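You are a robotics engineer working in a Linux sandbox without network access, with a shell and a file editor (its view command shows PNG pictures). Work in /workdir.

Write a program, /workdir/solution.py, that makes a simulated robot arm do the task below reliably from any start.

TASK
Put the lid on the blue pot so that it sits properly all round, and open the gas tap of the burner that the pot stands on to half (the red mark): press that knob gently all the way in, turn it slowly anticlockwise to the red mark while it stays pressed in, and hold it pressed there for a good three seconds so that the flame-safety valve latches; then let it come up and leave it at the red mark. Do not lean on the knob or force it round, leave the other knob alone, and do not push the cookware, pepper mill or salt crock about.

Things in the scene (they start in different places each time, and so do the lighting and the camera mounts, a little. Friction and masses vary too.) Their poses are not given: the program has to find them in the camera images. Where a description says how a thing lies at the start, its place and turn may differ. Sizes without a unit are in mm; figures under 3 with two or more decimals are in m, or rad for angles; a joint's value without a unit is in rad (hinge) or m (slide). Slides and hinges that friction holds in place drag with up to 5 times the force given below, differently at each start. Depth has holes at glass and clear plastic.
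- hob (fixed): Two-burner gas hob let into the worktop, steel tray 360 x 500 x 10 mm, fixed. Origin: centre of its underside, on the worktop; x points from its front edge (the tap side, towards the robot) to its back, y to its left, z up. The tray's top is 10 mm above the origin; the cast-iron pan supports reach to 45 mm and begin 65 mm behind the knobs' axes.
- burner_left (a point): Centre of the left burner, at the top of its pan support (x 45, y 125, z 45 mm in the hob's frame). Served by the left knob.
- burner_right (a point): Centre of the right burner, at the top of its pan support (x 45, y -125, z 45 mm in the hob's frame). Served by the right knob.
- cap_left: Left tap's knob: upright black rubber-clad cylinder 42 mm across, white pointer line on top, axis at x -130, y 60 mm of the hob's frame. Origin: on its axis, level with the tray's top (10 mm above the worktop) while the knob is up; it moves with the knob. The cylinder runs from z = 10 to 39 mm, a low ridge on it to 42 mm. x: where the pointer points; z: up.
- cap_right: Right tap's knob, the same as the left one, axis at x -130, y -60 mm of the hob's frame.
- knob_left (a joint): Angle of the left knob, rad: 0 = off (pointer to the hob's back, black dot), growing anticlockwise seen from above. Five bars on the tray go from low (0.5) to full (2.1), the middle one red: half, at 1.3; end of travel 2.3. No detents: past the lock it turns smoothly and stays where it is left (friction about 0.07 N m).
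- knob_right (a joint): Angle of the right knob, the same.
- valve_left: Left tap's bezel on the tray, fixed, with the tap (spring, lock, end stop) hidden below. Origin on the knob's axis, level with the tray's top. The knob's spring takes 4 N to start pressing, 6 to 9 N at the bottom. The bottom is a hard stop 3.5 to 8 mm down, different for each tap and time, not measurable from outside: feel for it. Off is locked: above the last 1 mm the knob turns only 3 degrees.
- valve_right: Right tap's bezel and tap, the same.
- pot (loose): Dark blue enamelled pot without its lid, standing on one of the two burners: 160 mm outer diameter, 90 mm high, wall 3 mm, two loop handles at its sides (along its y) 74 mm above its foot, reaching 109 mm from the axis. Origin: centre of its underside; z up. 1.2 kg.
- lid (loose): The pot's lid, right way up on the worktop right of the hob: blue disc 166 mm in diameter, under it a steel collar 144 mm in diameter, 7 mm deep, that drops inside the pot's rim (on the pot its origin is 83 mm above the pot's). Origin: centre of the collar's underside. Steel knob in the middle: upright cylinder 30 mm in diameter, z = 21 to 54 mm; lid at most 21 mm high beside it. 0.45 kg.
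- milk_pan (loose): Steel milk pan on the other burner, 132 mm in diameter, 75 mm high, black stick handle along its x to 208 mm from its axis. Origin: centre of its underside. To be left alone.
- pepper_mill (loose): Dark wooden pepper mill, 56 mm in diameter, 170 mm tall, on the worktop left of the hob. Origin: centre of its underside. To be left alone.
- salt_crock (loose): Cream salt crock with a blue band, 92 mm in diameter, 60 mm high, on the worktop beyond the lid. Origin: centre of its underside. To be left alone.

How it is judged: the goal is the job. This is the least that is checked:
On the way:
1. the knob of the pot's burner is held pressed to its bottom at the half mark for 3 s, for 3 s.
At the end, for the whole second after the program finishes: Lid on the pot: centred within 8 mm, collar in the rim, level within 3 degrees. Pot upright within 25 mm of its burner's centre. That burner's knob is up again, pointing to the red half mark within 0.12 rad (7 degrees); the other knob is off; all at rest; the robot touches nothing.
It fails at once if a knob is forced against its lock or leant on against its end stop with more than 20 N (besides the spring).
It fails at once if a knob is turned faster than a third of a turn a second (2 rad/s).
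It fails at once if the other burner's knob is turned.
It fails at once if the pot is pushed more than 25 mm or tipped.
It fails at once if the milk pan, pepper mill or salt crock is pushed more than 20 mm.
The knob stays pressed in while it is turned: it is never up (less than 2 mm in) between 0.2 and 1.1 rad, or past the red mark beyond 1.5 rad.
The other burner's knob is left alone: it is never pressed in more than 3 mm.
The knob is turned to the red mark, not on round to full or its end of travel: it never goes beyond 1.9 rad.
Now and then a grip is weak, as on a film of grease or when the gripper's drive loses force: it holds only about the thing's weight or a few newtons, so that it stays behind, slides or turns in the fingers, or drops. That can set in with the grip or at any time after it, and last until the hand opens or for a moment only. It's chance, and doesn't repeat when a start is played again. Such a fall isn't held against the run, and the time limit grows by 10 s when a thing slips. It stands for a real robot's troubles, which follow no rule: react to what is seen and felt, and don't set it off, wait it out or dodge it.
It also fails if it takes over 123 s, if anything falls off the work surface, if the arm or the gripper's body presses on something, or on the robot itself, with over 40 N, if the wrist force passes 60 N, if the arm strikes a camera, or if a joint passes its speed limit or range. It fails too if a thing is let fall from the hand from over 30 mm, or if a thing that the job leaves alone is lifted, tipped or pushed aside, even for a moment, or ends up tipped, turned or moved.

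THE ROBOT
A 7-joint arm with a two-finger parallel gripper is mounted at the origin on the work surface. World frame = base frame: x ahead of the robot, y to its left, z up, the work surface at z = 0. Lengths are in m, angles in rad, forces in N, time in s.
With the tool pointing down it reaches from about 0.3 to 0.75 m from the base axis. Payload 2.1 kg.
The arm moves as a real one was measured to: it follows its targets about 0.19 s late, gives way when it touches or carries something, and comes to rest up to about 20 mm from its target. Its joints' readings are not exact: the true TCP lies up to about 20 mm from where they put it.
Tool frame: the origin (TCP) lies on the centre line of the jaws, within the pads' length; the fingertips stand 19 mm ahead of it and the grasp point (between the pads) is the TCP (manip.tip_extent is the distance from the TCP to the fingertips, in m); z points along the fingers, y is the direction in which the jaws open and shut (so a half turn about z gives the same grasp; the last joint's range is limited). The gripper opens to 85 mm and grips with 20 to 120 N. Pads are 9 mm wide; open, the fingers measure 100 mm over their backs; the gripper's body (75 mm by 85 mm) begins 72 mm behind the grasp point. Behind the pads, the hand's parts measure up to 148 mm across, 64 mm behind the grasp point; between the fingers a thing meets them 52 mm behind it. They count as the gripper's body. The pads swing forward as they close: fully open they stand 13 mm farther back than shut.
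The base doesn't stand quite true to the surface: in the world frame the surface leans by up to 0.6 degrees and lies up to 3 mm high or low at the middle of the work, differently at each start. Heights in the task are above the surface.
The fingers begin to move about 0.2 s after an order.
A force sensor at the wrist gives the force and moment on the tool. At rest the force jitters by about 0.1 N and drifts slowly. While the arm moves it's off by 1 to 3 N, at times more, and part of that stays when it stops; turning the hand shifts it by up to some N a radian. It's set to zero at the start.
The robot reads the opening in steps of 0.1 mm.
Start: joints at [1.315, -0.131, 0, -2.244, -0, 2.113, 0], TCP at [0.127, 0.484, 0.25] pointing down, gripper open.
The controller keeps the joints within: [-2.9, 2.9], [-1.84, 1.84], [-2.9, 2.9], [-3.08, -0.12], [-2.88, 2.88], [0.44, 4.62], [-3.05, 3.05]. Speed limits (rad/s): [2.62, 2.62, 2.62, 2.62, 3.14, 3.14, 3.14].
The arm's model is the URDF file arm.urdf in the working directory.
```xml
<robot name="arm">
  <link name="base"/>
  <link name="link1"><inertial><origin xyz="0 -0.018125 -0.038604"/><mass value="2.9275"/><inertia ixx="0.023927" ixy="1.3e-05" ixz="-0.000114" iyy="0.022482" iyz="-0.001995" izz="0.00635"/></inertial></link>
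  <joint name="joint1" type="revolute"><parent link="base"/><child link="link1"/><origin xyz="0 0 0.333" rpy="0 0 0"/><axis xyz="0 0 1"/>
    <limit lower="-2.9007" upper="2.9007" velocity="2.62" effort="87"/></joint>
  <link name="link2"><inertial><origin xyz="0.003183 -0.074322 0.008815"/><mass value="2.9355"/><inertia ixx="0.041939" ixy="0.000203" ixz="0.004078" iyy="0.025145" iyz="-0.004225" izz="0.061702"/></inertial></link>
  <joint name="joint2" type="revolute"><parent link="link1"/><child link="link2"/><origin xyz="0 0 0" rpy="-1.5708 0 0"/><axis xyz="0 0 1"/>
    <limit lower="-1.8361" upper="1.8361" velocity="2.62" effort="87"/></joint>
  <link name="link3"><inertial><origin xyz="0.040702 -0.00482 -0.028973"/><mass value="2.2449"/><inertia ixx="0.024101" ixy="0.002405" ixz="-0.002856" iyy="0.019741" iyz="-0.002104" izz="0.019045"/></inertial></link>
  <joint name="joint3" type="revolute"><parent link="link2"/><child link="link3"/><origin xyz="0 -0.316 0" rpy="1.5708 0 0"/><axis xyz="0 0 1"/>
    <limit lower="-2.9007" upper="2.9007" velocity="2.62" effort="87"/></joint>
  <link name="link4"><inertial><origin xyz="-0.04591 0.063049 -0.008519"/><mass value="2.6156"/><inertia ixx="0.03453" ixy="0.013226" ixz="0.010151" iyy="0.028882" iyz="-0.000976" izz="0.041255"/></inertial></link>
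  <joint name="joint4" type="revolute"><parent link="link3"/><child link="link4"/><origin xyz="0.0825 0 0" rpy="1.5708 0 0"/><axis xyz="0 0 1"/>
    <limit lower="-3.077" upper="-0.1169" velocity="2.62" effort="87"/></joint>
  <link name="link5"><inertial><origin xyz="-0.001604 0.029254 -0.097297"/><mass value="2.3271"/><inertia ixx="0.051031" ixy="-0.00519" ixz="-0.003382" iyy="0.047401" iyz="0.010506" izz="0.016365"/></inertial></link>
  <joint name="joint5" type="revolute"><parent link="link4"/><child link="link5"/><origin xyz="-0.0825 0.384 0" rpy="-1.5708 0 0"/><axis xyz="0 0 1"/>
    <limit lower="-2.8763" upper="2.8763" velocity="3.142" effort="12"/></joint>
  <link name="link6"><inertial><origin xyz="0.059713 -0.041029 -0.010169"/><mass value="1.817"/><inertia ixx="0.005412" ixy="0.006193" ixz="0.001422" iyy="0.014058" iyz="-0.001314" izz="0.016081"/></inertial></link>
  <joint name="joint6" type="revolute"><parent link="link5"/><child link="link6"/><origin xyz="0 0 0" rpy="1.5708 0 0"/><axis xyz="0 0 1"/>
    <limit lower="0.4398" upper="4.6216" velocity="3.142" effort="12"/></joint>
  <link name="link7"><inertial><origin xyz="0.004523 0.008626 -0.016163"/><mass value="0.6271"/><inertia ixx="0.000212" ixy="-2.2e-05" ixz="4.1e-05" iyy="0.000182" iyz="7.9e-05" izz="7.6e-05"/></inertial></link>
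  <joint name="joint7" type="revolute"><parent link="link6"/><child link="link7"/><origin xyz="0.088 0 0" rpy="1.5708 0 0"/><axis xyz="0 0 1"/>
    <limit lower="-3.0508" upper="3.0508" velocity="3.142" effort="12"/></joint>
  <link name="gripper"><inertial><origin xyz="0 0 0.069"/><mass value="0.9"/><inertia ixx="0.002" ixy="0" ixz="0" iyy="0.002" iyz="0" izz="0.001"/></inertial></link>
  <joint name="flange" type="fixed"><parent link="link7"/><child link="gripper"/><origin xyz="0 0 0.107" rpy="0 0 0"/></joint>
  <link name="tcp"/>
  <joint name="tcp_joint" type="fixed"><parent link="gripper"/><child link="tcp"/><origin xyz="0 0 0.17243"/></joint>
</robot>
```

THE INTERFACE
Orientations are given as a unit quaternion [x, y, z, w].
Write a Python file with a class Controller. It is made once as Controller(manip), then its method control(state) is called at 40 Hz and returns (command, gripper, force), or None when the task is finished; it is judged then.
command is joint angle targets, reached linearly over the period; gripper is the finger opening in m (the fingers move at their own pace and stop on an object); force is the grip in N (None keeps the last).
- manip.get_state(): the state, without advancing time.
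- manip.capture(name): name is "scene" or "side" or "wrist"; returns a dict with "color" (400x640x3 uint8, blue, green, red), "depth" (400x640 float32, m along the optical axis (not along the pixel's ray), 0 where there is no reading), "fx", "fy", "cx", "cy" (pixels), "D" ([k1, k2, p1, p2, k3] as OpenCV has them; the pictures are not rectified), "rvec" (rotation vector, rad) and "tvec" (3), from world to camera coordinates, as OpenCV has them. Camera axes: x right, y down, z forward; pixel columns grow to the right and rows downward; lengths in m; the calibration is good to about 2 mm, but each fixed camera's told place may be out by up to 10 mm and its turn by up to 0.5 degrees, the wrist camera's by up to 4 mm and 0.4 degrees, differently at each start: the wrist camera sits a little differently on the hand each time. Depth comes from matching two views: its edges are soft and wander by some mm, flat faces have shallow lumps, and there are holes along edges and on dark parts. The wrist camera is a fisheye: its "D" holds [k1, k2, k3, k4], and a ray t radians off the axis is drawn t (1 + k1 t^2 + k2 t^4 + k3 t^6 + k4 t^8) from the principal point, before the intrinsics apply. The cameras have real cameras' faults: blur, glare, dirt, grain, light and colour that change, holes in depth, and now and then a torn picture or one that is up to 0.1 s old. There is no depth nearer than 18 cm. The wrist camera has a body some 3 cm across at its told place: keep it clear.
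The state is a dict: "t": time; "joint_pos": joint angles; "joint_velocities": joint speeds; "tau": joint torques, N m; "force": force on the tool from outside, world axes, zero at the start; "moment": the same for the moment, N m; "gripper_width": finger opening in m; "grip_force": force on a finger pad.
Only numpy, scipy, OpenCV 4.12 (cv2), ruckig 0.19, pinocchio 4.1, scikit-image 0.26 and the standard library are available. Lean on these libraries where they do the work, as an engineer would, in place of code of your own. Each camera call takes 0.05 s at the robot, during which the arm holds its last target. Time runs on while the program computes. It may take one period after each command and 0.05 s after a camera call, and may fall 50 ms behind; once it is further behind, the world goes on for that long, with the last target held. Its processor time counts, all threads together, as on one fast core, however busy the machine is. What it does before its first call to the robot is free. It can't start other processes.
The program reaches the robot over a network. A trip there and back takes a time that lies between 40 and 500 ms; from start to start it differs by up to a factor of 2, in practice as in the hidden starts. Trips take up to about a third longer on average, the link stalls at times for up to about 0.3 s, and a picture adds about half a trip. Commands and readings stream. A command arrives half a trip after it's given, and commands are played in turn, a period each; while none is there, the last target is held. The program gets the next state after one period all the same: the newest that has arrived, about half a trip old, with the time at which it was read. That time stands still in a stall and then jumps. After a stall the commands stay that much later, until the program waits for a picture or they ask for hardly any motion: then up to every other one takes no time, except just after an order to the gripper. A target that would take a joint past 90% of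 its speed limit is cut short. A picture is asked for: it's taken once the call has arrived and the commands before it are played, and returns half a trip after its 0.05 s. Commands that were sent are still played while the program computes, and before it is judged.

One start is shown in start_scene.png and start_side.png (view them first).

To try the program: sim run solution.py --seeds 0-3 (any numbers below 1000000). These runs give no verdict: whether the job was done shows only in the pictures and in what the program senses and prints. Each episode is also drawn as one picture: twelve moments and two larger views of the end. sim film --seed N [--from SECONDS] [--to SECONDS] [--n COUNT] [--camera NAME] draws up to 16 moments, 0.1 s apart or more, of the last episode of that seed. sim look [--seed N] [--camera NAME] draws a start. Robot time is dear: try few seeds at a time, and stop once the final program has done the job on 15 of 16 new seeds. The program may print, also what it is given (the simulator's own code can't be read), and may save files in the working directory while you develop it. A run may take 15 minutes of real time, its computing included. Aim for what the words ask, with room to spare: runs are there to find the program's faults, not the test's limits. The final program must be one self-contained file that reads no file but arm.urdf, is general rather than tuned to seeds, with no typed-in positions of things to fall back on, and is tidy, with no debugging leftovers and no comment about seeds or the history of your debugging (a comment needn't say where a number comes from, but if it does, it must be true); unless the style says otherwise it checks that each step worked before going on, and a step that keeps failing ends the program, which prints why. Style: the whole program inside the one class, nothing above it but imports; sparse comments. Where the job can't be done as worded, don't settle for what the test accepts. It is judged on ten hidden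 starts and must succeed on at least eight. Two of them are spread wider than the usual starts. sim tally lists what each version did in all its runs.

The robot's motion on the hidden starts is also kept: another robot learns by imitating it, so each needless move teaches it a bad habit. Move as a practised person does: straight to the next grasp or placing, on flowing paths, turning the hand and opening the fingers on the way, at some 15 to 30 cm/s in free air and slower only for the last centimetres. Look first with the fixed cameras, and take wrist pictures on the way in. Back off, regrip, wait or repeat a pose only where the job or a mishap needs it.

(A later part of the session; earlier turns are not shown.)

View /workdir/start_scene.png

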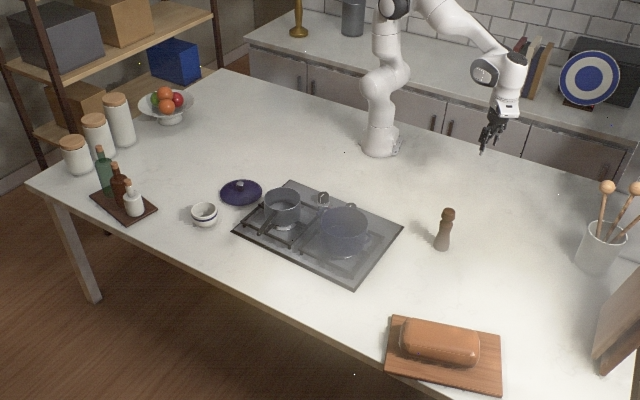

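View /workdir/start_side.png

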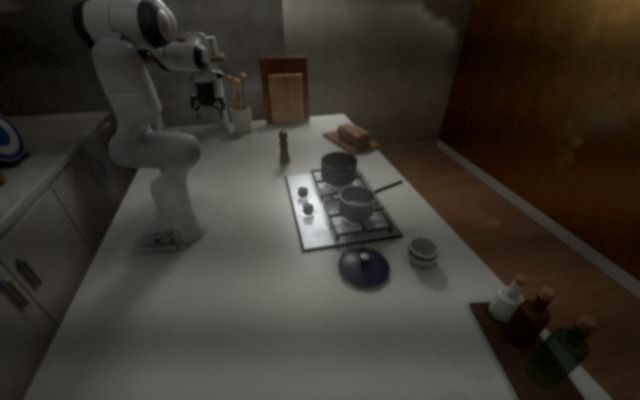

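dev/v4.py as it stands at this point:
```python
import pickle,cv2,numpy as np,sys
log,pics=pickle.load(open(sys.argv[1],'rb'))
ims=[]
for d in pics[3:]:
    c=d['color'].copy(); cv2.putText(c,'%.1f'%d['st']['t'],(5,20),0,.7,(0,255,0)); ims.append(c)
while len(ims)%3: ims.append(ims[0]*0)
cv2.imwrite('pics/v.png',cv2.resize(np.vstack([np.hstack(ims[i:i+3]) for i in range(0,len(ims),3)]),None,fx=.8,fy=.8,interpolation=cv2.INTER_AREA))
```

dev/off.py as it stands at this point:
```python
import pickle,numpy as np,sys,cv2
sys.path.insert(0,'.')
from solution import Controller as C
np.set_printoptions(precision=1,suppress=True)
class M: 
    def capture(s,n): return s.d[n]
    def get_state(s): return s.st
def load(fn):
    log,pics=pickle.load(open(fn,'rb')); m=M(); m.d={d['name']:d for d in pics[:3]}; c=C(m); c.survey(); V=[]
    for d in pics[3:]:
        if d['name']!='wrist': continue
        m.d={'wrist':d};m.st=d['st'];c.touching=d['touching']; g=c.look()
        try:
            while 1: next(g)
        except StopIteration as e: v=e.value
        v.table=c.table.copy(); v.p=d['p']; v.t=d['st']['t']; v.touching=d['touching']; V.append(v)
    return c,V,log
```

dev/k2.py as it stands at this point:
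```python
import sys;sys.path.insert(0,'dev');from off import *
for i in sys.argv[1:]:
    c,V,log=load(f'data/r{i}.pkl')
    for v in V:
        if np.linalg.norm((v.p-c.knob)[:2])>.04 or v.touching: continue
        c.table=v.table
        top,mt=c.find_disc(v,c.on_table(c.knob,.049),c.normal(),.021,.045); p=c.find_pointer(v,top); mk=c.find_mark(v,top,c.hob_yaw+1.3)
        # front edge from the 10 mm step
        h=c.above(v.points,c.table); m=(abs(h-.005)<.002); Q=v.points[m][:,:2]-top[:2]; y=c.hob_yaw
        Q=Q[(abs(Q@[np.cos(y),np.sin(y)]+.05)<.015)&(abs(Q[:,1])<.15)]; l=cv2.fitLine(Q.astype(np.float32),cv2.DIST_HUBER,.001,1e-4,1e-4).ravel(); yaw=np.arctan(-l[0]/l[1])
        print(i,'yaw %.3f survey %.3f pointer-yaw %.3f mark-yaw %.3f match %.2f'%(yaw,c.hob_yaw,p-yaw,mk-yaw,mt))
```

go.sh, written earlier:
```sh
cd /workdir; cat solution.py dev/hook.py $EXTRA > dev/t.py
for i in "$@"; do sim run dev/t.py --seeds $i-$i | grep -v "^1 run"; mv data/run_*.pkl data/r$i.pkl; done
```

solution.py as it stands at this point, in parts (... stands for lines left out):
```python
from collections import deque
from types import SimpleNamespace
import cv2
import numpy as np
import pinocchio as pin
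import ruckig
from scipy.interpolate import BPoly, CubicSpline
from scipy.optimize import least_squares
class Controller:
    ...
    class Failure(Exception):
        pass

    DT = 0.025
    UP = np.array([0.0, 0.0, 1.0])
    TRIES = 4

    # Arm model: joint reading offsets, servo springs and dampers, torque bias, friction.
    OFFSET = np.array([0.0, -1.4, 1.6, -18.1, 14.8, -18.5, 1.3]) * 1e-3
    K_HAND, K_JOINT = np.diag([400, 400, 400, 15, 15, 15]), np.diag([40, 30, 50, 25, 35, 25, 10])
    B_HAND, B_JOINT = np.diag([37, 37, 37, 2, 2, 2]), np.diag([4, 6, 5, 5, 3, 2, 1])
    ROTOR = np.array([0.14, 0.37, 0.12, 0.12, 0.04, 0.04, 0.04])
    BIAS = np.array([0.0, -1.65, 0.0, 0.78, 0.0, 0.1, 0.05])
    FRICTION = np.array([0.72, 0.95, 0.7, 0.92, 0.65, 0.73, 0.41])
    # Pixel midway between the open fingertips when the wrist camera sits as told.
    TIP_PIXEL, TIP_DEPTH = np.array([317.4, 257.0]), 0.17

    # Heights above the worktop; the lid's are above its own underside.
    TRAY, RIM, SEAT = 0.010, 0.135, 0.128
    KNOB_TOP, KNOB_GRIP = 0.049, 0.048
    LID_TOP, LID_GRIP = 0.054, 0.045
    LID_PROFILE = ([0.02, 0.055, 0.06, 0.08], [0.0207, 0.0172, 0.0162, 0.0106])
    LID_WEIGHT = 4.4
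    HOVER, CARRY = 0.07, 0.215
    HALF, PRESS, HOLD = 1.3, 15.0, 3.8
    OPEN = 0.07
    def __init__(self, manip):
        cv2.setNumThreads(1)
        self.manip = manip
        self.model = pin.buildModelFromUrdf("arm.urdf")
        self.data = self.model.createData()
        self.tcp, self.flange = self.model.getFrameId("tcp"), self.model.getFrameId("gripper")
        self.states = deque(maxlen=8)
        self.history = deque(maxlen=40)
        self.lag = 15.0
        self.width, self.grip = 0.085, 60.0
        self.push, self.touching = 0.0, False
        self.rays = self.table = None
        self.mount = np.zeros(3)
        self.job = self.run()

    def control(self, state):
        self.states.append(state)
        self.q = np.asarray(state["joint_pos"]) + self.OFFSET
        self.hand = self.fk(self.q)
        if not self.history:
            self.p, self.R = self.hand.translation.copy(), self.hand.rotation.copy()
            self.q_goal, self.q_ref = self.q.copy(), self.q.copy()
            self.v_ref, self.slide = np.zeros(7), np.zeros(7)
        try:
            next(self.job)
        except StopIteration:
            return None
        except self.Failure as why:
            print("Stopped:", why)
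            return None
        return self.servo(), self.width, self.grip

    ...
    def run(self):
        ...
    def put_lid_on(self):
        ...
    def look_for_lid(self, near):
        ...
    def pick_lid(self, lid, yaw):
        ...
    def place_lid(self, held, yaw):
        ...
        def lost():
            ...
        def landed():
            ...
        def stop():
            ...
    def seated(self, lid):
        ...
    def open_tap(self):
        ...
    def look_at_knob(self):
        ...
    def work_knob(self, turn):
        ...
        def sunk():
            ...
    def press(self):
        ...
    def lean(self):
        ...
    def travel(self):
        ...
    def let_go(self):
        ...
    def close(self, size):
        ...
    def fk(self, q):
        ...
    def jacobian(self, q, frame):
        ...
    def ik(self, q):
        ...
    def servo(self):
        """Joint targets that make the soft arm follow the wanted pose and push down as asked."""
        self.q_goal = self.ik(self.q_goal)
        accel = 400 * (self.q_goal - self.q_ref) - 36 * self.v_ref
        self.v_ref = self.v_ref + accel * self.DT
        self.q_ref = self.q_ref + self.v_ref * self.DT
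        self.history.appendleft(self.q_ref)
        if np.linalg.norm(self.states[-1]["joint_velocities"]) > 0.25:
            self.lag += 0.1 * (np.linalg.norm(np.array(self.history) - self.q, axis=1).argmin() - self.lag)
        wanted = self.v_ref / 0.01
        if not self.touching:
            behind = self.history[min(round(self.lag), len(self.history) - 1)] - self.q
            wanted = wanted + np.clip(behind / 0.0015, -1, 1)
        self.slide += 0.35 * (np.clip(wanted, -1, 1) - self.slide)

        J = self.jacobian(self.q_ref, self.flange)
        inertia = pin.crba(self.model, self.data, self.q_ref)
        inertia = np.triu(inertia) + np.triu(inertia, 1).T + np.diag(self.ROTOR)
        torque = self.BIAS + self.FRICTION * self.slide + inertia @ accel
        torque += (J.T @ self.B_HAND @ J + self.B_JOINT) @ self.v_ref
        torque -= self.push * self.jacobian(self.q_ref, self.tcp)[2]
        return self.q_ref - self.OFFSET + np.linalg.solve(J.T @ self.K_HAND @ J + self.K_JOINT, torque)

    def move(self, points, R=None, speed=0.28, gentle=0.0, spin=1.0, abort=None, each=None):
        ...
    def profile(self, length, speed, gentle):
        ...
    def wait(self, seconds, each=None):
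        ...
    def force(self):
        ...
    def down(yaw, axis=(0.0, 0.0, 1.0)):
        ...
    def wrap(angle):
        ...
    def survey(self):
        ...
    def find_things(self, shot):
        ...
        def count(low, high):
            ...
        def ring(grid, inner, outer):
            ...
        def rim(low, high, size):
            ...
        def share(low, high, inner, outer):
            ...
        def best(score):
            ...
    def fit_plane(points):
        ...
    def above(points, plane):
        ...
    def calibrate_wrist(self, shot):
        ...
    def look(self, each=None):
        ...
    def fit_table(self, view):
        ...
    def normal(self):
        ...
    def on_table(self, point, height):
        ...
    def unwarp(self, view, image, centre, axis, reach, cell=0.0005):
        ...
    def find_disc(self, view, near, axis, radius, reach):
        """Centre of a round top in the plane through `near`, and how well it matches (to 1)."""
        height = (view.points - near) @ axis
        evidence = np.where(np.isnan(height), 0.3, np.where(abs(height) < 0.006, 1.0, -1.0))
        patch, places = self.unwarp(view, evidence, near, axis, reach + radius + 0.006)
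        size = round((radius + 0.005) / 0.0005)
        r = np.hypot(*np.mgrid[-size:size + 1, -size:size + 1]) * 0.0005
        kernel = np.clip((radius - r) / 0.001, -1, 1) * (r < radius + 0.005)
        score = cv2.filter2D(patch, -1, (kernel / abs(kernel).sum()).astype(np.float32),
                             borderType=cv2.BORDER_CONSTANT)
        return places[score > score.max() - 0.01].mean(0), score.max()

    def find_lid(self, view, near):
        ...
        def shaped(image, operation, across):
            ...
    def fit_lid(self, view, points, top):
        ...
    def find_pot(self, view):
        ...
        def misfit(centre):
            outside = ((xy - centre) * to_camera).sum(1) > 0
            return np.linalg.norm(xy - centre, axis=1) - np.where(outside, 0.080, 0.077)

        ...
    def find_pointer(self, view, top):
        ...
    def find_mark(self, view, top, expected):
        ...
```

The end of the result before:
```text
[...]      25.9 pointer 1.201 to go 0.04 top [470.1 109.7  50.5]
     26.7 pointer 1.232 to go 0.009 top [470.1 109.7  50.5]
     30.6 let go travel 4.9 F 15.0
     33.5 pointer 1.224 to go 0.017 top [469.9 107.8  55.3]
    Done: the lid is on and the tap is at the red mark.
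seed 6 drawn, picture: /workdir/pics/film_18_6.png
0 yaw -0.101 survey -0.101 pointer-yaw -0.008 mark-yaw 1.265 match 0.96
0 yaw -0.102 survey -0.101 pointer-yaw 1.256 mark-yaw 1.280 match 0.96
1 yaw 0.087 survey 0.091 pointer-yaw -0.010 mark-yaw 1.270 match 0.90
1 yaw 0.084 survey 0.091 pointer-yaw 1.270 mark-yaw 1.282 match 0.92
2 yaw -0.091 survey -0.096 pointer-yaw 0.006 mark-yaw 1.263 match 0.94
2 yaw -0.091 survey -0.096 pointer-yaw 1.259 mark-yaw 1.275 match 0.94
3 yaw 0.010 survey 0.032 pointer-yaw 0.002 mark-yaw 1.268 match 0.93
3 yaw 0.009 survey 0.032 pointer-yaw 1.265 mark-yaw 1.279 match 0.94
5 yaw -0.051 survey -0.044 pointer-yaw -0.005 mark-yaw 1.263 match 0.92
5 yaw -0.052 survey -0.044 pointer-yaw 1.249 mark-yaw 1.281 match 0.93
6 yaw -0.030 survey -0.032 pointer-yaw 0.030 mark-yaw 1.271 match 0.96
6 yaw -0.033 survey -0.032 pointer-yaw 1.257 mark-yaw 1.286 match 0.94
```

```bash
cd /workdir; cat > dev/desc.py <<'E'
import pickle,sys,numpy as np
np.set_printoptions(precision=1,suppress=True,linewidth=200)
log,pics=pickle.load(open(sys.argv[1],'rb'))
L=[l for l in log if float(sys.argv[2])<l['t']<float(sys.argv[3])]; o=L[-1]['p']
O=np.array([0.0, -1.4, 1.6, -18.1, 14.8, -18.5, 1.3])*1e-3
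for l in L[::3]: print('%.2f'%l['t'],(l['p']-o)*1e3,(l['hand']-o)*1e3,l['force'],l['moment']*10,'%.1f %.0f'%(l['gripper_width']*1e3,l['grip_force']),l['slide'],(l['joint_pos']+O-l['qr'])*1e3 if len(sys.argv)>4 else '')
E
python dev/desc.py data/r5.pkl 13.2 16 ; python dev/v4.py data/r5.pkl
```

View /workdir/pics/v.png

```text
13.23 [ -32.9 -109.3    4.3] [ -33.6 -109.9    2.8] [ 0.9 -0.6 -5.3] [-0.4 -0.8 -0.4] 27.3 62 [-0.8 -0.9  0.4  0.2  0.1 -0.6 -0.5] 
13.34 [ -32.7 -108.6    4.3] [ -33.6 -109.9    2.8] [ 1.2 -0.8 -5.1] [-0.3 -1.  -0.4] 27.3 62 [-0.4 -0.5  0.4  0.3  0.1 -0.8 -0.1] 
13.40 [ -31.7 -105.1    4.3] [ -33.6 -109.9    2.8] [ 1.1 -0.5 -5.2] [-0.1 -0.8 -0.3] 27.3 62 [ 0.6  0.6  0.4  0.8  0.1 -0.9  0.7] 
13.47 [-29.5 -98.    4.3] [ -33.6 -109.9    2.8] [ 1.2 -0.9 -5. ] [-0.4 -0.9 -0.4] 27.3 62 [ 0.9  0.9  0.4  0.9  0.1 -1.   0.9] 
13.56 [-26.4 -87.7   4.2] [ -33.6 -109.9    2.8] [ 1.2 -0.8 -5. ] [-0.3 -0.9 -0.2] 27.3 62 [ 1.   1.   0.4  1.   0.1 -1.   1. ] 
13.62 [-23.  -76.3   4.2] [ -33.6 -109.9    2.8] [ 1.1 -0.8 -5.1] [-0.3 -0.9 -0.5] 27.3 62 [ 1.   1.   0.4  1.   0.1 -1.   1. ] 
13.68 [-19.5 -64.8   4.1] [ -33.6 -109.9    2.8] [ 1.1 -0.8 -5.2] [-0.3 -1.1 -0.3] 27.3 62 [ 1.   1.   0.4  1.   0.1 -1.   1. ] 
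13.72 [-16.1 -53.3   3.9] [ -33.6 -109.9    2.8] [ 1.1 -0.7 -5.1] [-0.4 -0.8 -0.3] 27.3 62 [ 1.   1.   0.4  1.   0.1 -1.   1. ] 
13.83 [-12.6 -41.9   3.4] [ -33.3 -108.     2.9] [ 0.6 -2.4 -5. ] [-2.3 -0.3 -0.2] 27.3 62 [ 1.   1.   0.4  1.   0.1 -1.   1. ] 
13.94 [ -9.2 -30.4   2.6] [-30.5 -98.9   3.1] [ 1.3 -2.1 -5.1] [-2.4 -0.2 -0.3] 27.3 62 [ 1.   1.   0.4  1.   0.1 -1.   1. ] 
14.02 [ -5.8 -19.2   0.9] [-27.2 -88.4   3.1] [ 1.5 -0.8 -4.8] [-1.1 -0.8 -0.4] 27.3 62 [ 1.   1.   0.4  1.   0.1 -1.   1. ] 
14.09 [-3.  -9.9 -2.4] [-23.5 -76.3   3. ] [-0.3 -0.4 -4.8] [-0.3 -0.9 -0.4] 27.3 62 [ 1.   1.   0.4  1.   0.1 -1.   1. ] 
14.14 [-1.4 -4.8 -6.6] [-21.  -68.2   2.8] [-1.   0.1 -4.5] [-0.3 -1.  -0.4] 27.3 62 [ 1.   1.   0.4  1.   0.1 -0.2  1. ] 
14.21 [-0.8 -2.8 -9.8] [-17.9 -57.4   2.4] [ 1.1  0.6 -4.9] [-0.1 -1.1 -0.5] 27.3 62 [1.  1.  0.4 1.  0.1 0.7 1. ] 
14.28 [ -0.5  -1.7 -12.6] [-14.4 -45.8   1.9] [ 2.3 -0.5 -5.7] [-0.1 -1.  -0.3] 27.3 62 [1.  1.  0.4 1.  0.1 0.9 1. ] 
14.38 [ -0.3  -1.  -15.6] [ -9.8 -31.    0.8] [ 1.9 -1.4 -5.2] [-0.1 -1.  -0.3] 27.3 62 [ 1.   1.   0.4 -0.1  0.   1.   1. ] 
14.47 [ -0.2  -0.5 -18.5] [ -6.1 -19.7  -1.1] [ 1.9 -0.1 -5. ] [ 0.5 -1.4 -0.4] 27.3 62 [ 0.5  1.   0.4 -0.8  0.   1.   0.5] 
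14.53 [ -0.1  -0.3 -21.5] [ -3.7 -12.1  -3.7] [ 1.5  1.2 -4.3] [ 1.9 -2.6 -0.4] 27.3 62 [ 0.   1.   0.4 -0.9 -0.   1.   0.3] 
14.62 [ -0.   -0.1 -24.5] [-2.5 -6.3 -7.9] [ 2.   0.3 -4.9] [ 1.5 -1.7 -0.3] 27.3 62 [-0.3  1.   0.4 -1.  -0.   1.   0.4] 
14.69 [ -0.   -0.  -27.5] [ -2.5  -4.  -11.2] [ 1.4 -0.4 -4.7] [ 0.6 -0.7 -0.3] 27.3 62 [-0.5  1.   0.4 -1.  -0.   1.   0.6] 
14.77 [ -0.   -0.  -30.5] [ -2.   -2.9 -14.1] [ 1.3 -0.1 -5.1] [ 0.2 -0.8 -0.3] 27.3 62 [-0.3  1.   0.4 -1.  -0.   1.   0.9] 
14.84 [ -0.   -0.  -33.5] [ -1.3  -2.3 -16.7] [ 1.2 -0.9 -5. ] [ 0.1 -1.2 -0.4] 27.3 62 [ 0.1  1.   0.4 -1.   0.   1.   1. ] 
14.91 [ -0.   -0.  -35.4] [ -0.6  -2.1 -19. ] [ 1.  -0.9 -5.4] [-0.3 -1.2 -0.6] 27.3 62 [ 0.5  1.   0.4 -1.   0.   1.   1. ] 
14.98 [  0.    0.  -35.7] [ -0.2  -2.  -21.8] [ 2.3  0.1 -4.7] [ 0.  -1.  -0.2] 27.3 62 [ 0.9  0.7  0.4 -1.   0.   1.   1. ] 
15.03 [  0.   0. -36.] [ -0.   -1.9 -23.8] [ 1.4  0.3 -5. ] [-0.4 -1.1 -0.4] 27.3 62 [ 0.2  0.8  0.1 -0.9  0.   1.   0.3] 
15.14 [  0.    0.  -37.1] [ -0.   -2.  -28.4] [ 0.5  0.1 -3.2] [ 0.2  1.4 -0.5] 27.3 62 [ 0.1  0.9  0.  -1.   0.   1.   0.1] 
15.21 [  0.    0.  -38.2] [ -0.2  -1.6 -30.1] [-0.3  0.2 -1.5] [-0.1  2.2 -0.7] 27.3 62 [ 0.  1.  0. -1.  0.  1. -0.] 
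15.26 [  0.    0.  -38.6] [  0.1  -1.2 -30.2] [-0.2  0.4 -1.3] [ 1.6  1.5 -0.4] 27.3 61 [ 0.6  1.   0.  -1.   0.   1.   0.6] 
15.26 [  0.    0.  -38.6] [  0.1  -1.2 -30.2] [-0.2  0.4 -1.3] [ 1.6  1.5 -0.4] 27.3 61 [ 0.9  1.   0.  -1.   0.1  1.   0.9] 
15.43 [  0.    0.  -38.6] [  0.3  -0.8 -30.6] [ 1.1 -0.6  1.2] [-1.9  0.7 -0.4] 27.3 61 [ 0.9  1.  -0.  -1.   0.1  1.   1. ] 
15.50 [  0.    0.  -38.6] [  0.4  -0.8 -30.9] [ 0.3 -0.5  5.1] [-1.6  2.1 -0.4] 27.3 62 [ 0.9  1.  -0.  -1.   0.1  1.   1. ] 
15.59 [  0.    0.  -38.6] [  0.4  -0.8 -30.9] [ 0.4 -0.5  5.3] [-1.3  2.5 -0.3] 27.3 62 [ 0.9  1.  -0.  -1.   0.1  1.   1. ] 
15.64 [  0.    0.  -38.2] [  0.4  -0.8 -31. ] [ 0.3 -0.5  5.5] [-1.5  2.6 -0.5] 27.3 62 [ 0.9  0.9 -0.  -0.9 -0.   0.7  1. ] 
15.72 [  0.    0.  -35.8] [  0.5  -0.8 -31. ] [-0.1 -0.3  6.4] [-1.5  3.7 -0.3] 27.3 62 [ 1.  -0.2 -0.   0.2 -0.3 -0.4  1. ] 
15.79 [  0.    0.  -29.6] [  0.5  -0.7 -31. ] [-0.1 -0.9  5.9] [-3.3  3.7 -0.3] 27.3 62 [ 1.  -0.8 -0.   0.8 -0.7 -0.8  1. ] 
15.89 [  0.    0.  -19.8] [  0.4  -0.7 -31.8] [ 1.  -1.2  0.5] [-0.2 -0.9 -0.4] 33.2 0 [ 1.  -0.9 -0.   0.9 -0.9 -1.   1. ] 
15.94 [ 0.  0. -8.] [  0.2  -0.8 -33.5] [ 0.8 -0.8  0.1] [-0.3 -0.6 -0.5] 40.8 0 [ 1. -1. -0.  1. -1. -1.  1.]
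```

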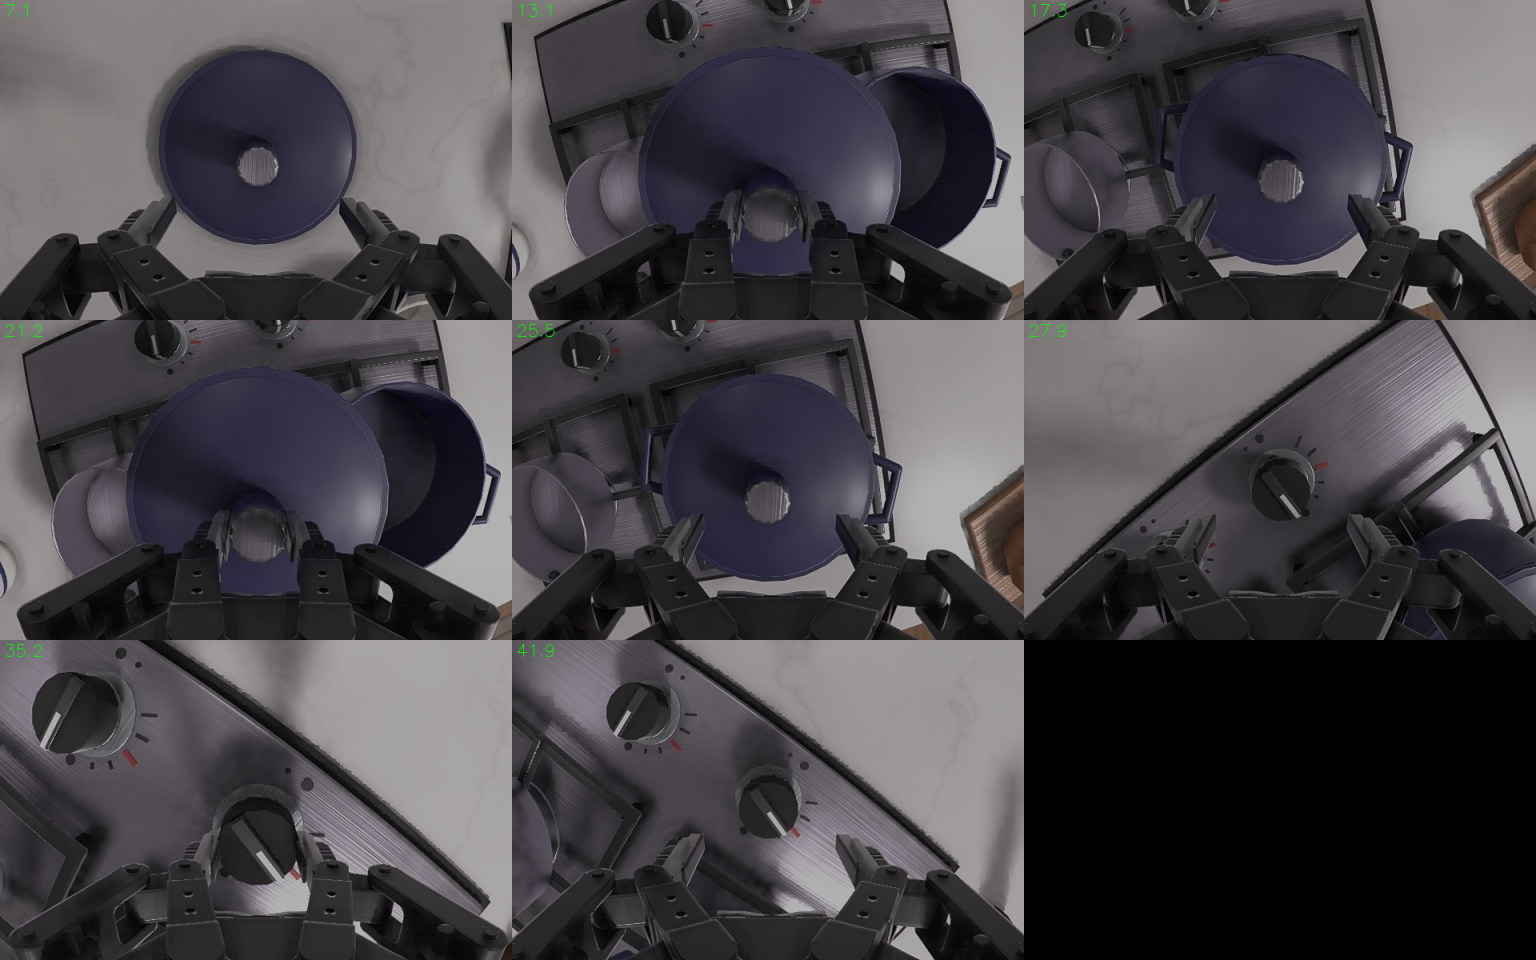

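```bash
cd /workdir; cat > dev/fr.py <<'E'
import sys;sys.path.insert(0,'dev');from off import *
import pinocchio as pin
np.set_printoptions(precision=2,suppress=True,linewidth=200)
c=C(None); rows=[]
for i in sys.argv[1:]:
    log,pics=pickle.load(open(f'data/r{i}.pkl','rb'))
    qa=[]
    for n,l in enumerate(log):
        if n<40 or l['touching'] or l['grip_force']>1 and l['push']==0: continue
        q=l['joint_pos']+c.OFFSET; v=l['joint_velocities']; J=c.jacobian(q,c.flange)
        K=J.T@c.K_HAND@J+c.K_JOINT;B=J.T@c.B_HAND@J+c.B_JOINT
        a=(log[min(n+2,len(log)-1)]['joint_velocities']-log[n-2]['joint_velocities'])/max(log[min(n+2,len(log)-1)]['t']-log[n-2]['t'],.05)
        r=l['tau']-pin.rnea(c.model,c.data,q,v,a)-c.ROTOR*a
        if l['grip_force']>1:
            if l['hand'][2]<.1 or l['force'][2]>-3: continue
            r=r-4.9*c.jacobian(q,c.tcp)[2]
        rows.append(np.r_[v,r,l['grip_force']>1,l['hand'][0]>.55])
    for d in pics[3:]:
        l=[l for l in log if l['t']<d['st']['t']-.2][-1]; q=d['st']['joint_pos']; J=c.jacobian(q,c.flange);K=J.T@c.K_HAND@J+c.K_JOINT
        if not d['touching'] and i in('5','1'): print(i,'offs',K@(l['cmd']-q)-(d['st']['tau']-pin.computeGeneralizedGravity(c.model,c.data,q+c.OFFSET)))
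R=np.array(rows)
for j in range(7):
    for nm,m in(('near',(R[:,15]==0)&(R[:,14]==0)),('far',(R[:,15]==1)&(R[:,14]==0)),('load',R[:,14]==1)):
        p=m&(R[:,j]>.007)&(R[:,j]<.1);n=m&(R[:,j]<-.007)&(R[:,j]>-.1)
        if p.sum()+n.sum()>5: print(j,nm,p.sum(),n.sum(),np.array([np.median(R[p,7+j]),np.median(R[n,7+j])]))
E
python dev/fr.py 0 1 2 3 5 6 2>/dev/null
cat > dev/pw.py <<'E'
import sys;sys.path.insert(0,'dev');from off import *
for i in(0,4,5):
    m=M();m.d=pickle.load(open(f'data/s{i}.pkl','rb')); c=C(m); c.survey()
    for d in pickle.load(open(f'data/e{i}.pkl','rb'))[1][1:]:
        m.d={'wrist':d};m.st=d['st']; g=c.look()
        try:
            while 1: next(g)
        except StopIteration as e: v=e.value
        if 'pot' in d['tag']: 
            if d['tag']=='pot_side': vs=v; continue
            p=c.find_pot(v)
            for w in(v,vs):
              P=w.points.reshape(-1,3);h=c.above(P,c.table)
              for lo,hi in((.07,.1),(.1,.115),(.115,.128)):
                k=(h>lo)&(h<hi); xy=P[k,:2]+(.135-h[k,None])*c.normal()[:2]-p[:2]; r=np.linalg.norm(xy,axis=1);a=np.degrees(np.arctan2(xy[:,1],xy[:,0]));ok=abs(r-.078)<.005
                print(i,lo,np.array([np.median(r[ok&(abs(a-b)<15)])*1e3 if (ok&(abs(a-b)<15)).sum()>10 else 0 for b in range(-165,180,30)]))
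E
python dev/pw.py
```

```text
1 offs [-0.41  0.13 -0.33 -0.1  -0.02 -0.    0.01]
1 offs [-0.16 -0.01 -0.12  0.    0.   -0.01  0.07]
1 offs [-0.06 -0.11 -0.03  0.02 -0.04  0.05  0.09]
1 offs [ 0.06  0.    0.05 -0.25  0.01  0.05  0.1 ]
1 offs [-0.03 -0.12 -0.03 -0.23  0.04 -0.03  0.08]
5 offs [ 0.19  0.14  0.18  0.03 -0.01  0.11  0.05]
5 offs [0.27 0.07 0.23 0.05 0.03 0.04 0.01]
5 offs [ 0.36  0.11  0.28 -0.05 -0.    0.1   0.05]
5 offs [ 0.42  0.02  0.23  0.03 -0.02  0.08  0.15]
5 offs [0.42 0.18 0.19 0.03 0.12 0.1  0.08]
5 offs [ 0.24  0.15  0.25 -0.02  0.02 -0.08  0.02]
5 offs [ 0.26  0.31  0.27 -0.07 -0.01  0.05  0.05]
0 near 38 135 [ 0.7  -0.97]
0 far 85 33 [ 0.57 -1.05]
0 load 121 9 [ 0.52 -1.05]
1 near 302 88 [-0.69 -2.51]
1 far 120 89 [-0.89 -3.53]
1 load 204 73 [-0.97 -3.32]
3 near 148 247 [ 1.75 -0.1 ]
3 far 31 101 [ 1.94 -0.04]
3 load 124 119 [ 1.86 -0.14]
4 near 217 402 [ 0.72 -0.7 ]
4 far 50 63 [ 0.72 -0.64]
4 load 40 10 [ 0.76 -0.7 ]
5 near 560 273 [ 0.94 -0.65]
5 far 147 12 [ 0.91 -0.67]
5 load 162 227 [ 0.9  -0.62]
6 near 76 408 [ 0.45 -0.44]
6 far 131 30 [ 0.45 -0.44]
6 load 114 4 [ 0.44 -0.46]
0 0.07 [76.7 76.4 77.  76.8 77.  77.  76.9 76.8 76.6 76.1 76.3 76.5]
0 0.1 [76.7 76.3 76.8 76.7 76.9 76.9 77.1 76.5 76.4 76.3 76.7 76.9]
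0 0.115 [76.8 76.6 77.2 76.9 76.9 76.9 77.  76.9 76.4 76.5 77.  77.1]
0 0.07 [79.5 79.2 79.5  0.   0.   0.  77.5 77.3 76.8 76.5 75.9 79.5]
0 0.1 [79.1 79.1 79.2  0.   0.   0.  77.1 77.3 76.9 76.8 76.  79.5]
0 0.115 [78.9 79.1 79.  80.8  0.   0.  77.1 77.2 76.9 76.9 76.2 79.3]
4 0.07 [76.5 76.7 76.3 76.8 77.  77.1 76.4 76.4 76.6 76.5 76.5 76.5]
4 0.1 [76.6 76.8 76.6 77.  76.9 77.3 76.8 76.2 76.9 76.4 76.6 76.7]
4 0.115 [76.8 77.  76.4 76.8 76.3 76.7 77.2 76.4 76.9 76.7 77.1 76.9]
4 0.07 [79.6 79.6 78.8  0.   0.   0.  76.6 76.8 76.9 77.  76.8 79.7]
4 0.1 [79.5 79.5 79.1  0.   0.   0.  76.8 76.9 77.1 77.1 76.7 79.6]
4 0.115 [79.4 79.4  0.   0.   0.  75.8 76.9 76.9 77.2 77.  76.9 79.6]
5 0.07 [76.6 76.6 76.5 76.7 76.8 77.2 77.1 76.9 76.4 76.6 76.  76.1]
5 0.1 [76.7 76.4 76.5 77.  76.7 76.8 76.9 76.6 76.2 76.7 76.1 76.9]
5 0.115 [76.9 76.5 76.6 76.9 76.5  0.  76.5 76.4 76.2 76.6 76.4 77. ]
5 0.07 [79.2 79.6 79.2  0.   0.   0.  77.2 76.8 76.6 76.2 76.2 78. ]
5 0.1 [79.  79.4 79.5  0.   0.  77.  76.  76.7 76.  76.2 76.3 75.8]
5 0.115 [79.  79.2 79.5  0.   0.  77.2 75.8 76.7 76.5 76.4 76.2 76.4]
```

```bash
cd /workdir; python - <<'E'
import re
s=open('solution.py').read()
def rep(a,b):
    global s
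    assert s.count(a)==1,a
    s=s.replace(a,b)
rep('''    BIAS = np.array([0.0, -1.65, 0.0, 0.78, 0.0, 0.1, 0.05])
    FRICTION = np.array([0.72, 0.95, 0.7, 0.92, 0.65, 0.73, 0.41])
''','''    GRAVITY_ERROR = 0.043
    FRICTION, LOAD_FRICTION = np.array([0.78, 0.0, 0.72, 0.92, 0.67, 0.76, 0.43]), np.array([0, 0.025, 0, 0, 0, 0, 0])
''')
rep("servo springs and dampers, torque bias, friction.","servo springs and dampers, unmodelled weight, friction.")
rep('''        self.history = deque(maxlen=40)
        self.lag = 15.0
''','')
rep("self.rays = self.table = None","self.p = self.table = None")
rep("if not self.history:","if self.p is None:")
rep('''        self.history.appendleft(self.q_ref)
        if np.linalg.norm(self.states[-1]["joint_velocities"]) > 0.25:
            self.lag += 0.1 * (np.linalg.norm(np.array(self.history) - self.q, axis=1).argmin() - self.lag)
        wanted = self.v_ref / 0.01
        if not self.touching:
            behind = self.history[min(round(self.lag), len(self.history) - 1)] - self.q
            wanted = wanted + np.clip(behind / 0.0015, -1, 1)
''','''        wanted = self.v_ref / 0.005
        if not self.touching:
            wanted = wanted + np.clip((self.q_ref - self.q) / 0.0007, -1, 1)
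''')
rep('''        torque = self.BIAS + self.FRICTION * self.slide + inertia @ accel
''','''        gravity = pin.computeGeneralizedGravity(self.model, self.data, self.q_ref)
        torque = self.GRAVITY_ERROR * gravity + inertia @ accel
        torque += (self.FRICTION + self.LOAD_FRICTION * abs(gravity)) * self.slide
''')
rep("np.where(outside, 0.080, 0.077)","np.where(outside, 0.0795, 0.0766)")
rep('''        patch, places = self.unwarp(view, evidence, near, axis, reach + radius + 0.006)
''','''        # The top 6 mm of the side count too, so the outline is centred 3 mm down.
        patch, places = self.unwarp(view, evidence, near - 0.003 * axis, axis, reach + radius + 0.006)
''')
rep("return places[score > score.max() - 0.01].mean(0), score.max()","return places[score > score.max() - 0.01].mean(0) + 0.003 * axis, score.max()")
open('solution.py','w').write(s)
h=open('dev/hook.py').read().replace('lag=s.lag','lag=17'); open('dev/hook.py','w').write(h)
import pickle,numpy as np,pinocchio as pin
from solution import Controller as C
c=C(None)
for d in pickle.load(open('data/r5.pkl','rb'))[1][2:]: print(pin.computeGeneralizedGravity(c.model,c.data,d['st']['joint_pos']).round(1))
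E
python dev/k2.py 0 1 2 6;  bash dev/go.sh 5 4 7 8
```

```text
[  0.  -26.5  -0.1  23.2   0.7   2.4   0. ]
[ -0.  -44.7   0.4  22.3   0.6   2.5  -0. ]
[  0.  -41.2   0.3  23.5   0.7   2.5  -0. ]
[  0.  -46.6   0.4  23.9   0.7   2.5  -0. ]
[  0.  -41.6   0.3  23.5   0.7   2.5  -0. ]
[ -0.  -46.6   0.4  23.9   0.7   2.5  -0. ]
[  0.  -31.    0.1  20.4   0.5   2.4  -0. ]
[  0.  -34.2   0.2  17.9   0.4   2.5  -0. ]
[  0.  -31.3   0.1  20.4   0.5   2.5  -0. ]
0 yaw -0.101 survey -0.101 pointer-yaw -0.010 mark-yaw 1.294 match 0.97
0 yaw -0.102 survey -0.101 pointer-yaw 1.260 mark-yaw 1.291 match 0.97
1 yaw 0.087 survey 0.091 pointer-yaw 0.000 mark-yaw 1.289 match 0.91
1 yaw 0.083 survey 0.091 pointer-yaw 1.274 mark-yaw 1.299 match 0.93
2 yaw -0.091 survey -0.096 pointer-yaw -0.004 mark-yaw 1.287 match 0.96
2 yaw -0.092 survey -0.096 pointer-yaw 1.248 mark-yaw 1.289 match 0.96
6 yaw -0.030 survey -0.032 pointer-yaw -0.027 mark-yaw 1.290 match 0.97
6 yaw -0.033 survey -0.032 pointer-yaw 1.260 mark-yaw 1.303 match 0.94
seed 5: ran (35.58 s, 1.23 s of it while the program computed)
  peaks (forces smoothed over 0.04 s; joint_speed as a share of its limit): {'wrist_N': 15.43, 'joint_speed': 0.44}
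  printed:
      0.0 survey pot [662.7 203.3   0. ] lid [ 480.  -439.3    0. ] knob [484.8 149.1   0. ] yaw -0.05 mount [ 1.9 -2.9  0. ]
      7.3 lid [ 480.4 -435.4   -4.3] [ 2.7 -8.7] table [-3.   8.6  0.8]
      9.5 held [-0.8  0.  46. ] w 0.0273 gf 63
     13.4 pot [663.2 202.8   0. ] table [-2.3  7.6  0.8] F -5.7
     15.5 placed True [ 1.1 -0.4  7.8] F -2.6
     17.5 lid [662.9 202.8 129. ] [ 0.3 -7.7] table [-2.   7.   1.1]
     17.5 seated True [-0.3 -0.  -0.1] tilt 0.11
     19.9 pointer -0.051 to go None top [486.1 146.6  48.9]
     19.9 mark-exp -0.008
     22.0 grip err [ 0.6 -0.3  0.7] w 0.0377 gf 80
     23.6 press True travel 7.0 F 13.6
     27.3 pointer 1.222 to go 0.018 top [486.  146.7  41.9]
     31.1 let go travel 7.1 F 15.0
     33.9 pointer 1.227 to go 0.013 top [486.1 148.1  49. ]
    Done: the lid is on and the tap is at the red mark.
seed 5 drawn, picture: /workdir/pics/film_19_5.png
seed 4: ran (33.48 s, 0.88 s of it while the program computed)
  peaks (forces smoothed over 0.04 s; joint_speed as a share of its limit): {'wrist_N': 16.77, 'joint_speed': 0.38}
  printed:
      0.0 survey pot [656.  -67.3   0. ] lid [ 482.7 -327.3    0. ] knob [485.9   9.    0. ] yaw -0.07 mount [ 0.5 -1.5  0. ]
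      6.9 lid [ 486.3 -327.6    1.4] [6.3 4. ] table [-7.9 -3.9  3.8]
      8.9 held [-0.8  0.  46. ] w 0.0274 gf 63
     11.5 pot [659.1 -69.1   0. ] table [-7.3 -4.4  3.8] F -5.5
     13.8 placed True [ 0.6 -0.1  0.5] F -3.0
     15.8 lid [660.2 -69.4 128. ] [6.3 5.7] table [-7.6 -4.8  4.4]
     15.8 seated True [ 1.1 -0.3  0.2] tilt 0.09
     18.2 pointer -0.073 to go None top [485.9   9.5  49.2]
     18.2 mark-exp -0.029
     20.3 grip err [ 0.3 -0.2  0.5] w 0.0378 gf 80
     21.7 press True travel 5.2 F 13.2
     25.3 pointer 1.159 to go 0.039 top [485.9   9.5  44.1]
     29.1 let go travel 5.3 F 16.5
     31.9 pointer 1.172 to go 0.026 top [486.3  11.9  49.2]
    Done: the lid is on and the tap is at the red mark.
seed 4 drawn, picture: /workdir/pics/film_20_4.png
seed 7: ran (34.75 s, 1.01 s of it while the program computed)
  peaks (forces smoothed over 0.04 s; joint_speed as a share of its limit): {'wrist_N': 16.65, 'joint_speed': 0.37}
  printed:
      0.0 survey pot [638.7 -32.7   0. ] lid [ 448.  -431.3    0. ] knob [466.2  39.9   0. ] yaw -0.04 mount [-0.2  0.5  0. ]
      7.2 lid [ 452.6 -440.1   -0.1] [-6.6 -7.2] table [6.1 7.7 0.5]
      9.2 held [-0.8  0.  46.1] w 0.0272 gf 62
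     12.4 pot [643.7 -39.3   0. ] table [6.4 7.  0.2] F -5.6
     14.6 placed True [ 0.4  0.1 -0.4] F -2.7
     16.6 lid [644.6 -39.4 131.7] [-7.2 -6.1] table [6.4 6.5 0.3]
     16.6 seated True [ 0.9 -0.1 -0.5] tilt 0.05
     19.0 pointer -0.061 to go None top [470.6  36.3  52.1]
     19.0 mark-exp 0.001
     21.0 grip err [ 0.4 -0.3  0.5] w 0.0374 gf 80
     22.5 press True travel 5.1 F 12.9
     26.3 pointer 1.225 to go 0.015 top [470.7  36.3  47. ]
     30.1 let go travel 5.2 F 16.3
     33.1 pointer 1.236 to go 0.003 top [470.6  37.9  52.2]
    Done: the lid is on and the tap is at the red mark.
seed 7 drawn, picture: /workdir/pics/film_21_7.png
seed 8: ran (37.11 s, 0.85 s of it while the program computed)
  peaks (forces smoothed over 0.04 s; joint_speed as a share of its limit): {'wrist_N': 16.79, 'joint_speed': 0.41}
  printed:
      0.0 survey pot [636.  216.7   0. ] lid [ 368. -462.    0.] knob [463.1 148.3   0. ] yaw 0.03 mount [-0.6  0.8  0. ]
      7.6 lid [ 367.3 -454.1    2. ] [ 3.  -1.8] table [-4.   2.3  4.5]
      9.8 held [-0.9  0.  46. ] w 0.0273 gf 62
     13.9 pot [632.5 223.4   0. ] table [-3.6  0.7  2.5] F -4.8
     16.3 placed True [ 0.1 -0.7 -0. ] F -2.2
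     18.5 lid [633.3 222.9 128.5] [2.5 0.3] table [-3.3  0.   2.6]
     18.5 seated True [ 0.8 -0.5  0. ] tilt 0.05
     21.0 pointer 0.035 to go None top [456.9 148.5  49.6]
     21.0 mark-exp 0.005
     23.3 grip err [ 0.3 -0.5  0.5] w 0.0374 gf 80
     24.8 press True travel 3.7 F 12.9
     28.6 pointer 1.351 to go -0.011 top [456.9 148.5  45.8]
     32.4 let go travel 3.9 F 15.8
     35.5 pointer 1.344 to go -0.004 top [456.6 150.3  49.6]
    Done: the lid is on and the tap is at the red mark.
seed 8 drawn, picture: /workdir/pics/film_22_8.png
```

```bash
cd /workdir; python dev/desc.py data/r5.pkl 14.5 16.4
cat > dev/k3.py <<'E'
import sys;sys.path.insert(0,'dev');from off import *
E=[]
for i in sys.argv[1:]:
    c,V,log=load(f'data/r{i}.pkl'); T=[];R=[]
    for v in V:
        if np.linalg.norm((v.p-c.knob)[:2])>.04 or v.touching: continue
        c.table=v.table
        T.append(c.find_disc(v,c.on_table(c.knob,.049),c.normal(),.021,.045)[0][:2]); R.append(v.pose.rotation[:2,:2])
    e=np.linalg.solve(R[-1]-R[0],T[-1]-T[0]); E.append(e); print(i,e*1e3,c.mount*1e3)
print(np.mean(E,0)*1e4,np.std(E,0)*1e4)
E
python dev/k3.py 0 1 2 3 4 5 6 7 8; sim film --seed 5 --from 15 --to 16.5 --n 8 --camera wrist
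```

```text
14.52 [ -0.4  -1.4 -34. ] [-11.8 -39.4 -18.3] [ 0.8  0.  -4.7] [-0.2 -0.9 -0.3] 26.4 67 [ 1.   1.   0.4  1.  -0.1  0.9  1. ] 
14.59 [ -0.2  -0.8 -36.9] [ -8.4 -28.5 -19.3] [ 2.  -1.2 -4.8] [-0.2 -1.3 -0.3] 26.4 67 [ 1.   1.   0.4  0.2 -0.1  1.   1. ] 
14.68 [ -0.1  -0.4 -39.9] [ -4.8 -17.  -21.5] [ 1.7  0.2 -3.9] [ 0.7 -1.6 -0.2] 26.4 67 [ 1.   1.   0.4 -0.7 -0.1  1.   1. ] 
14.75 [ -0.1  -0.2 -42.8] [ -2.7  -9.2 -24.9] [ 2.   1.6 -4.8] [ 1.4 -2.4 -0.4] 26.4 67 [ 1.   1.   0.4 -0.9 -0.   1.   1. ] 
14.82 [ -0.   -0.1 -45.8] [ -2.2  -5.  -28.6] [ 1.3 -0.3 -5.1] [ 1.4 -1.3 -0.3] 26.4 67 [ 1.   1.   0.4 -1.   0.   1.   1. ] 
14.89 [ -0.   -0.  -48.8] [ -2.2  -3.4 -31.3] [ 0.7 -0.7 -5.3] [ 0.2 -1.  -0.2] 26.4 67 [ 1.   1.   0.4 -1.   0.   1.   1. ] 
14.97 [ -0.   -0.  -51.8] [ -1.5  -2.6 -33.9] [ 1.4 -0.4 -5. ] [-0.1 -1.2 -0.2] 26.4 67 [ 1.   1.   0.4 -1.   0.1  1.   1. ] 
15.02 [ -0.   -0.  -54.7] [ -0.8  -2.3 -35.5] [ 1.6  0.2 -4.5] [-0.3 -1.3 -0.3] 26.4 67 [ 1.   1.   0.4 -1.   0.1  1.   1. ] 
15.12 [ -0.  -0. -56.] [  0.3  -1.6 -39.4] [ 1.1 -0.5 -5. ] [-0.4 -1.4 -0.3] 26.4 67 [ 1.   1.   0.4 -1.   0.1  1.   0.9] 
15.19 [ -0.    0.  -56.1] [  0.7  -1.2 -42.2] [ 0.1 -0.5 -4.6] [-0.2 -1.3 -0.3] 26.4 67 [ 0.7  1.   0.3 -1.   0.1  1.   0.6] 
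15.26 [  0.    0.  -56.7] [  0.6  -0.8 -45.1] [ 0.2 -0.5 -5.2] [-0.4 -1.4 -0.3] 26.4 67 [ 0.2  1.   0.1 -1.   0.   1.   0.1] 
15.26 [  0.    0.  -57.9] [  0.6  -0.8 -45.1] [ 0.2 -0.5 -5.2] [-0.4 -1.4 -0.3] 26.4 67 [ 0.1  1.   0.  -1.   0.   1.   0. ] 
15.41 [  0.   0. -59.] [  1.   -0.4 -48.2] [ 0.7 -1.  -1.9] [-1.2  1.1 -0.2] 26.4 67 [ 0.  1.  0. -1.  0.  1. -0.] 
15.48 [  0.    0.  -59.4] [  1.   -0.4 -48.3] [-0.  -1.   0.1] [-1.7  3.3 -0.2] 26.4 67 [ 0.6  1.   0.2 -1.   0.1  1.   0.5] 
15.57 [  0.    0.  -59.4] [  1.2  -0.4 -48.2] [ 0.2 -1.  -0.4] [-2.   2.8 -0.3] 26.4 67 [ 0.9  1.   0.4 -1.   0.1  1.   0.9] 
15.63 [  0.    0.  -59.4] [  1.2  -0.3 -48.2] [ 0.2 -1.  -0.6] [-1.8  3.  -0.5] 26.4 67 [ 1.   1.   0.4 -1.   0.1  1.   1. ] 
15.70 [  0.    0.  -59.4] [  1.1  -0.4 -48.5] [-0.4 -1.4  6.4] [-2.5  4.8 -0.4] 26.4 68 [ 1.   1.   0.4 -1.   0.1  1.   1. ] 
15.78 [  0.    0.  -59.4] [  1.1  -0.4 -48.6] [-0.3 -1.4  7.2] [-2.4  4.8 -0.3] 26.4 68 [ 1.   1.   0.4 -1.   0.1  1.   1. ] 
15.88 [ -0.   0. -59.] [  1.1  -0.4 -48.6] [-0.7 -1.4  8.1] [-2.6  5.8 -0.6] 26.4 68 [ 1.   0.7  0.4 -0.7 -0.1  0.4  1. ] 
15.93 [  0.    0.  -56.5] [  1.1  -0.4 -48.6] [-1.1 -1.4  8.6] [-2.8  6.4 -0.2] 26.4 68 [ 1.  -0.5  0.4  0.5 -0.7 -0.6  1. ] 
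16.00 [  0.    0.  -50.4] [  1.1  -0.4 -48.6] [-1.2 -1.6  8.3] [-3.   7.2 -0.2] 26.4 68 [ 1.  -0.9  0.4  0.9 -0.9 -0.9  1. ] 
16.07 [  0.    0.  -40.5] [  1.2  -0.4 -49. ] [ 0.4 -1.3  2.7] [-1.3  1.8 -0.4] 30.0 2 [ 1.  -1.   0.4  1.  -1.  -1.   1. ] 
16.18 [  0.    0.  -28.7] [  1.   -0.4 -53. ] [ 0.8 -1.1  0.1] [-0.1 -0.8 -0.4] 44.9 0 [ 1.  -1.   0.4  1.  -1.  -1.   1. ] 
16.24 [  0.   0. -17.] [  0.6  -0.5 -56.4] [ 1.3 -1.1 -0.6] [-0.4 -0.7 -0.4] 54.8 0 [ 1.  -1.   0.4  1.  -1.  -1.   1. ] 
16.32 [-0.   0.  -7.5] [  0.3  -0.5 -59.2] [ 1.4 -0.9 -0.3] [-0.2 -0.9 -0.3] 66.1 0 [ 1.  -1.   0.4  1.  -1.  -1.   1. ] 
16.38 [ 0.   0.  -1.7] [  0.1  -0.6 -60. ] [ 1.2 -0.7 -1. ] [-0.4 -1.  -0.3] 69.9 0 [ 1.  -1.   0.4  1.  -1.  -1.   1. ] 
0 [0.1 0.9] [1.7 2.5 0. ]
1 [-0.6  0.7] [-1.5  1.9  0. ]
2 [0.1 0.7] [1.5 3.3 0. ]
3 [-0.3  0.2] [0.9 1.  0. ]
4 [-0.2  2.1] [ 0.5 -1.5  0. ]
5 [0.1 1.3] [ 1.9 -2.9  0. ]
6 [-0.  -0.7] [1.6 2.  0. ]
7 [0.1 1.4] [-0.2  0.5  0. ]
8 [0.2 1.5] [-0.6  0.8  0. ]
[-0.7  8.8] [2.4 7.7]
picture: /workdir/pics/part_0_5.png
```

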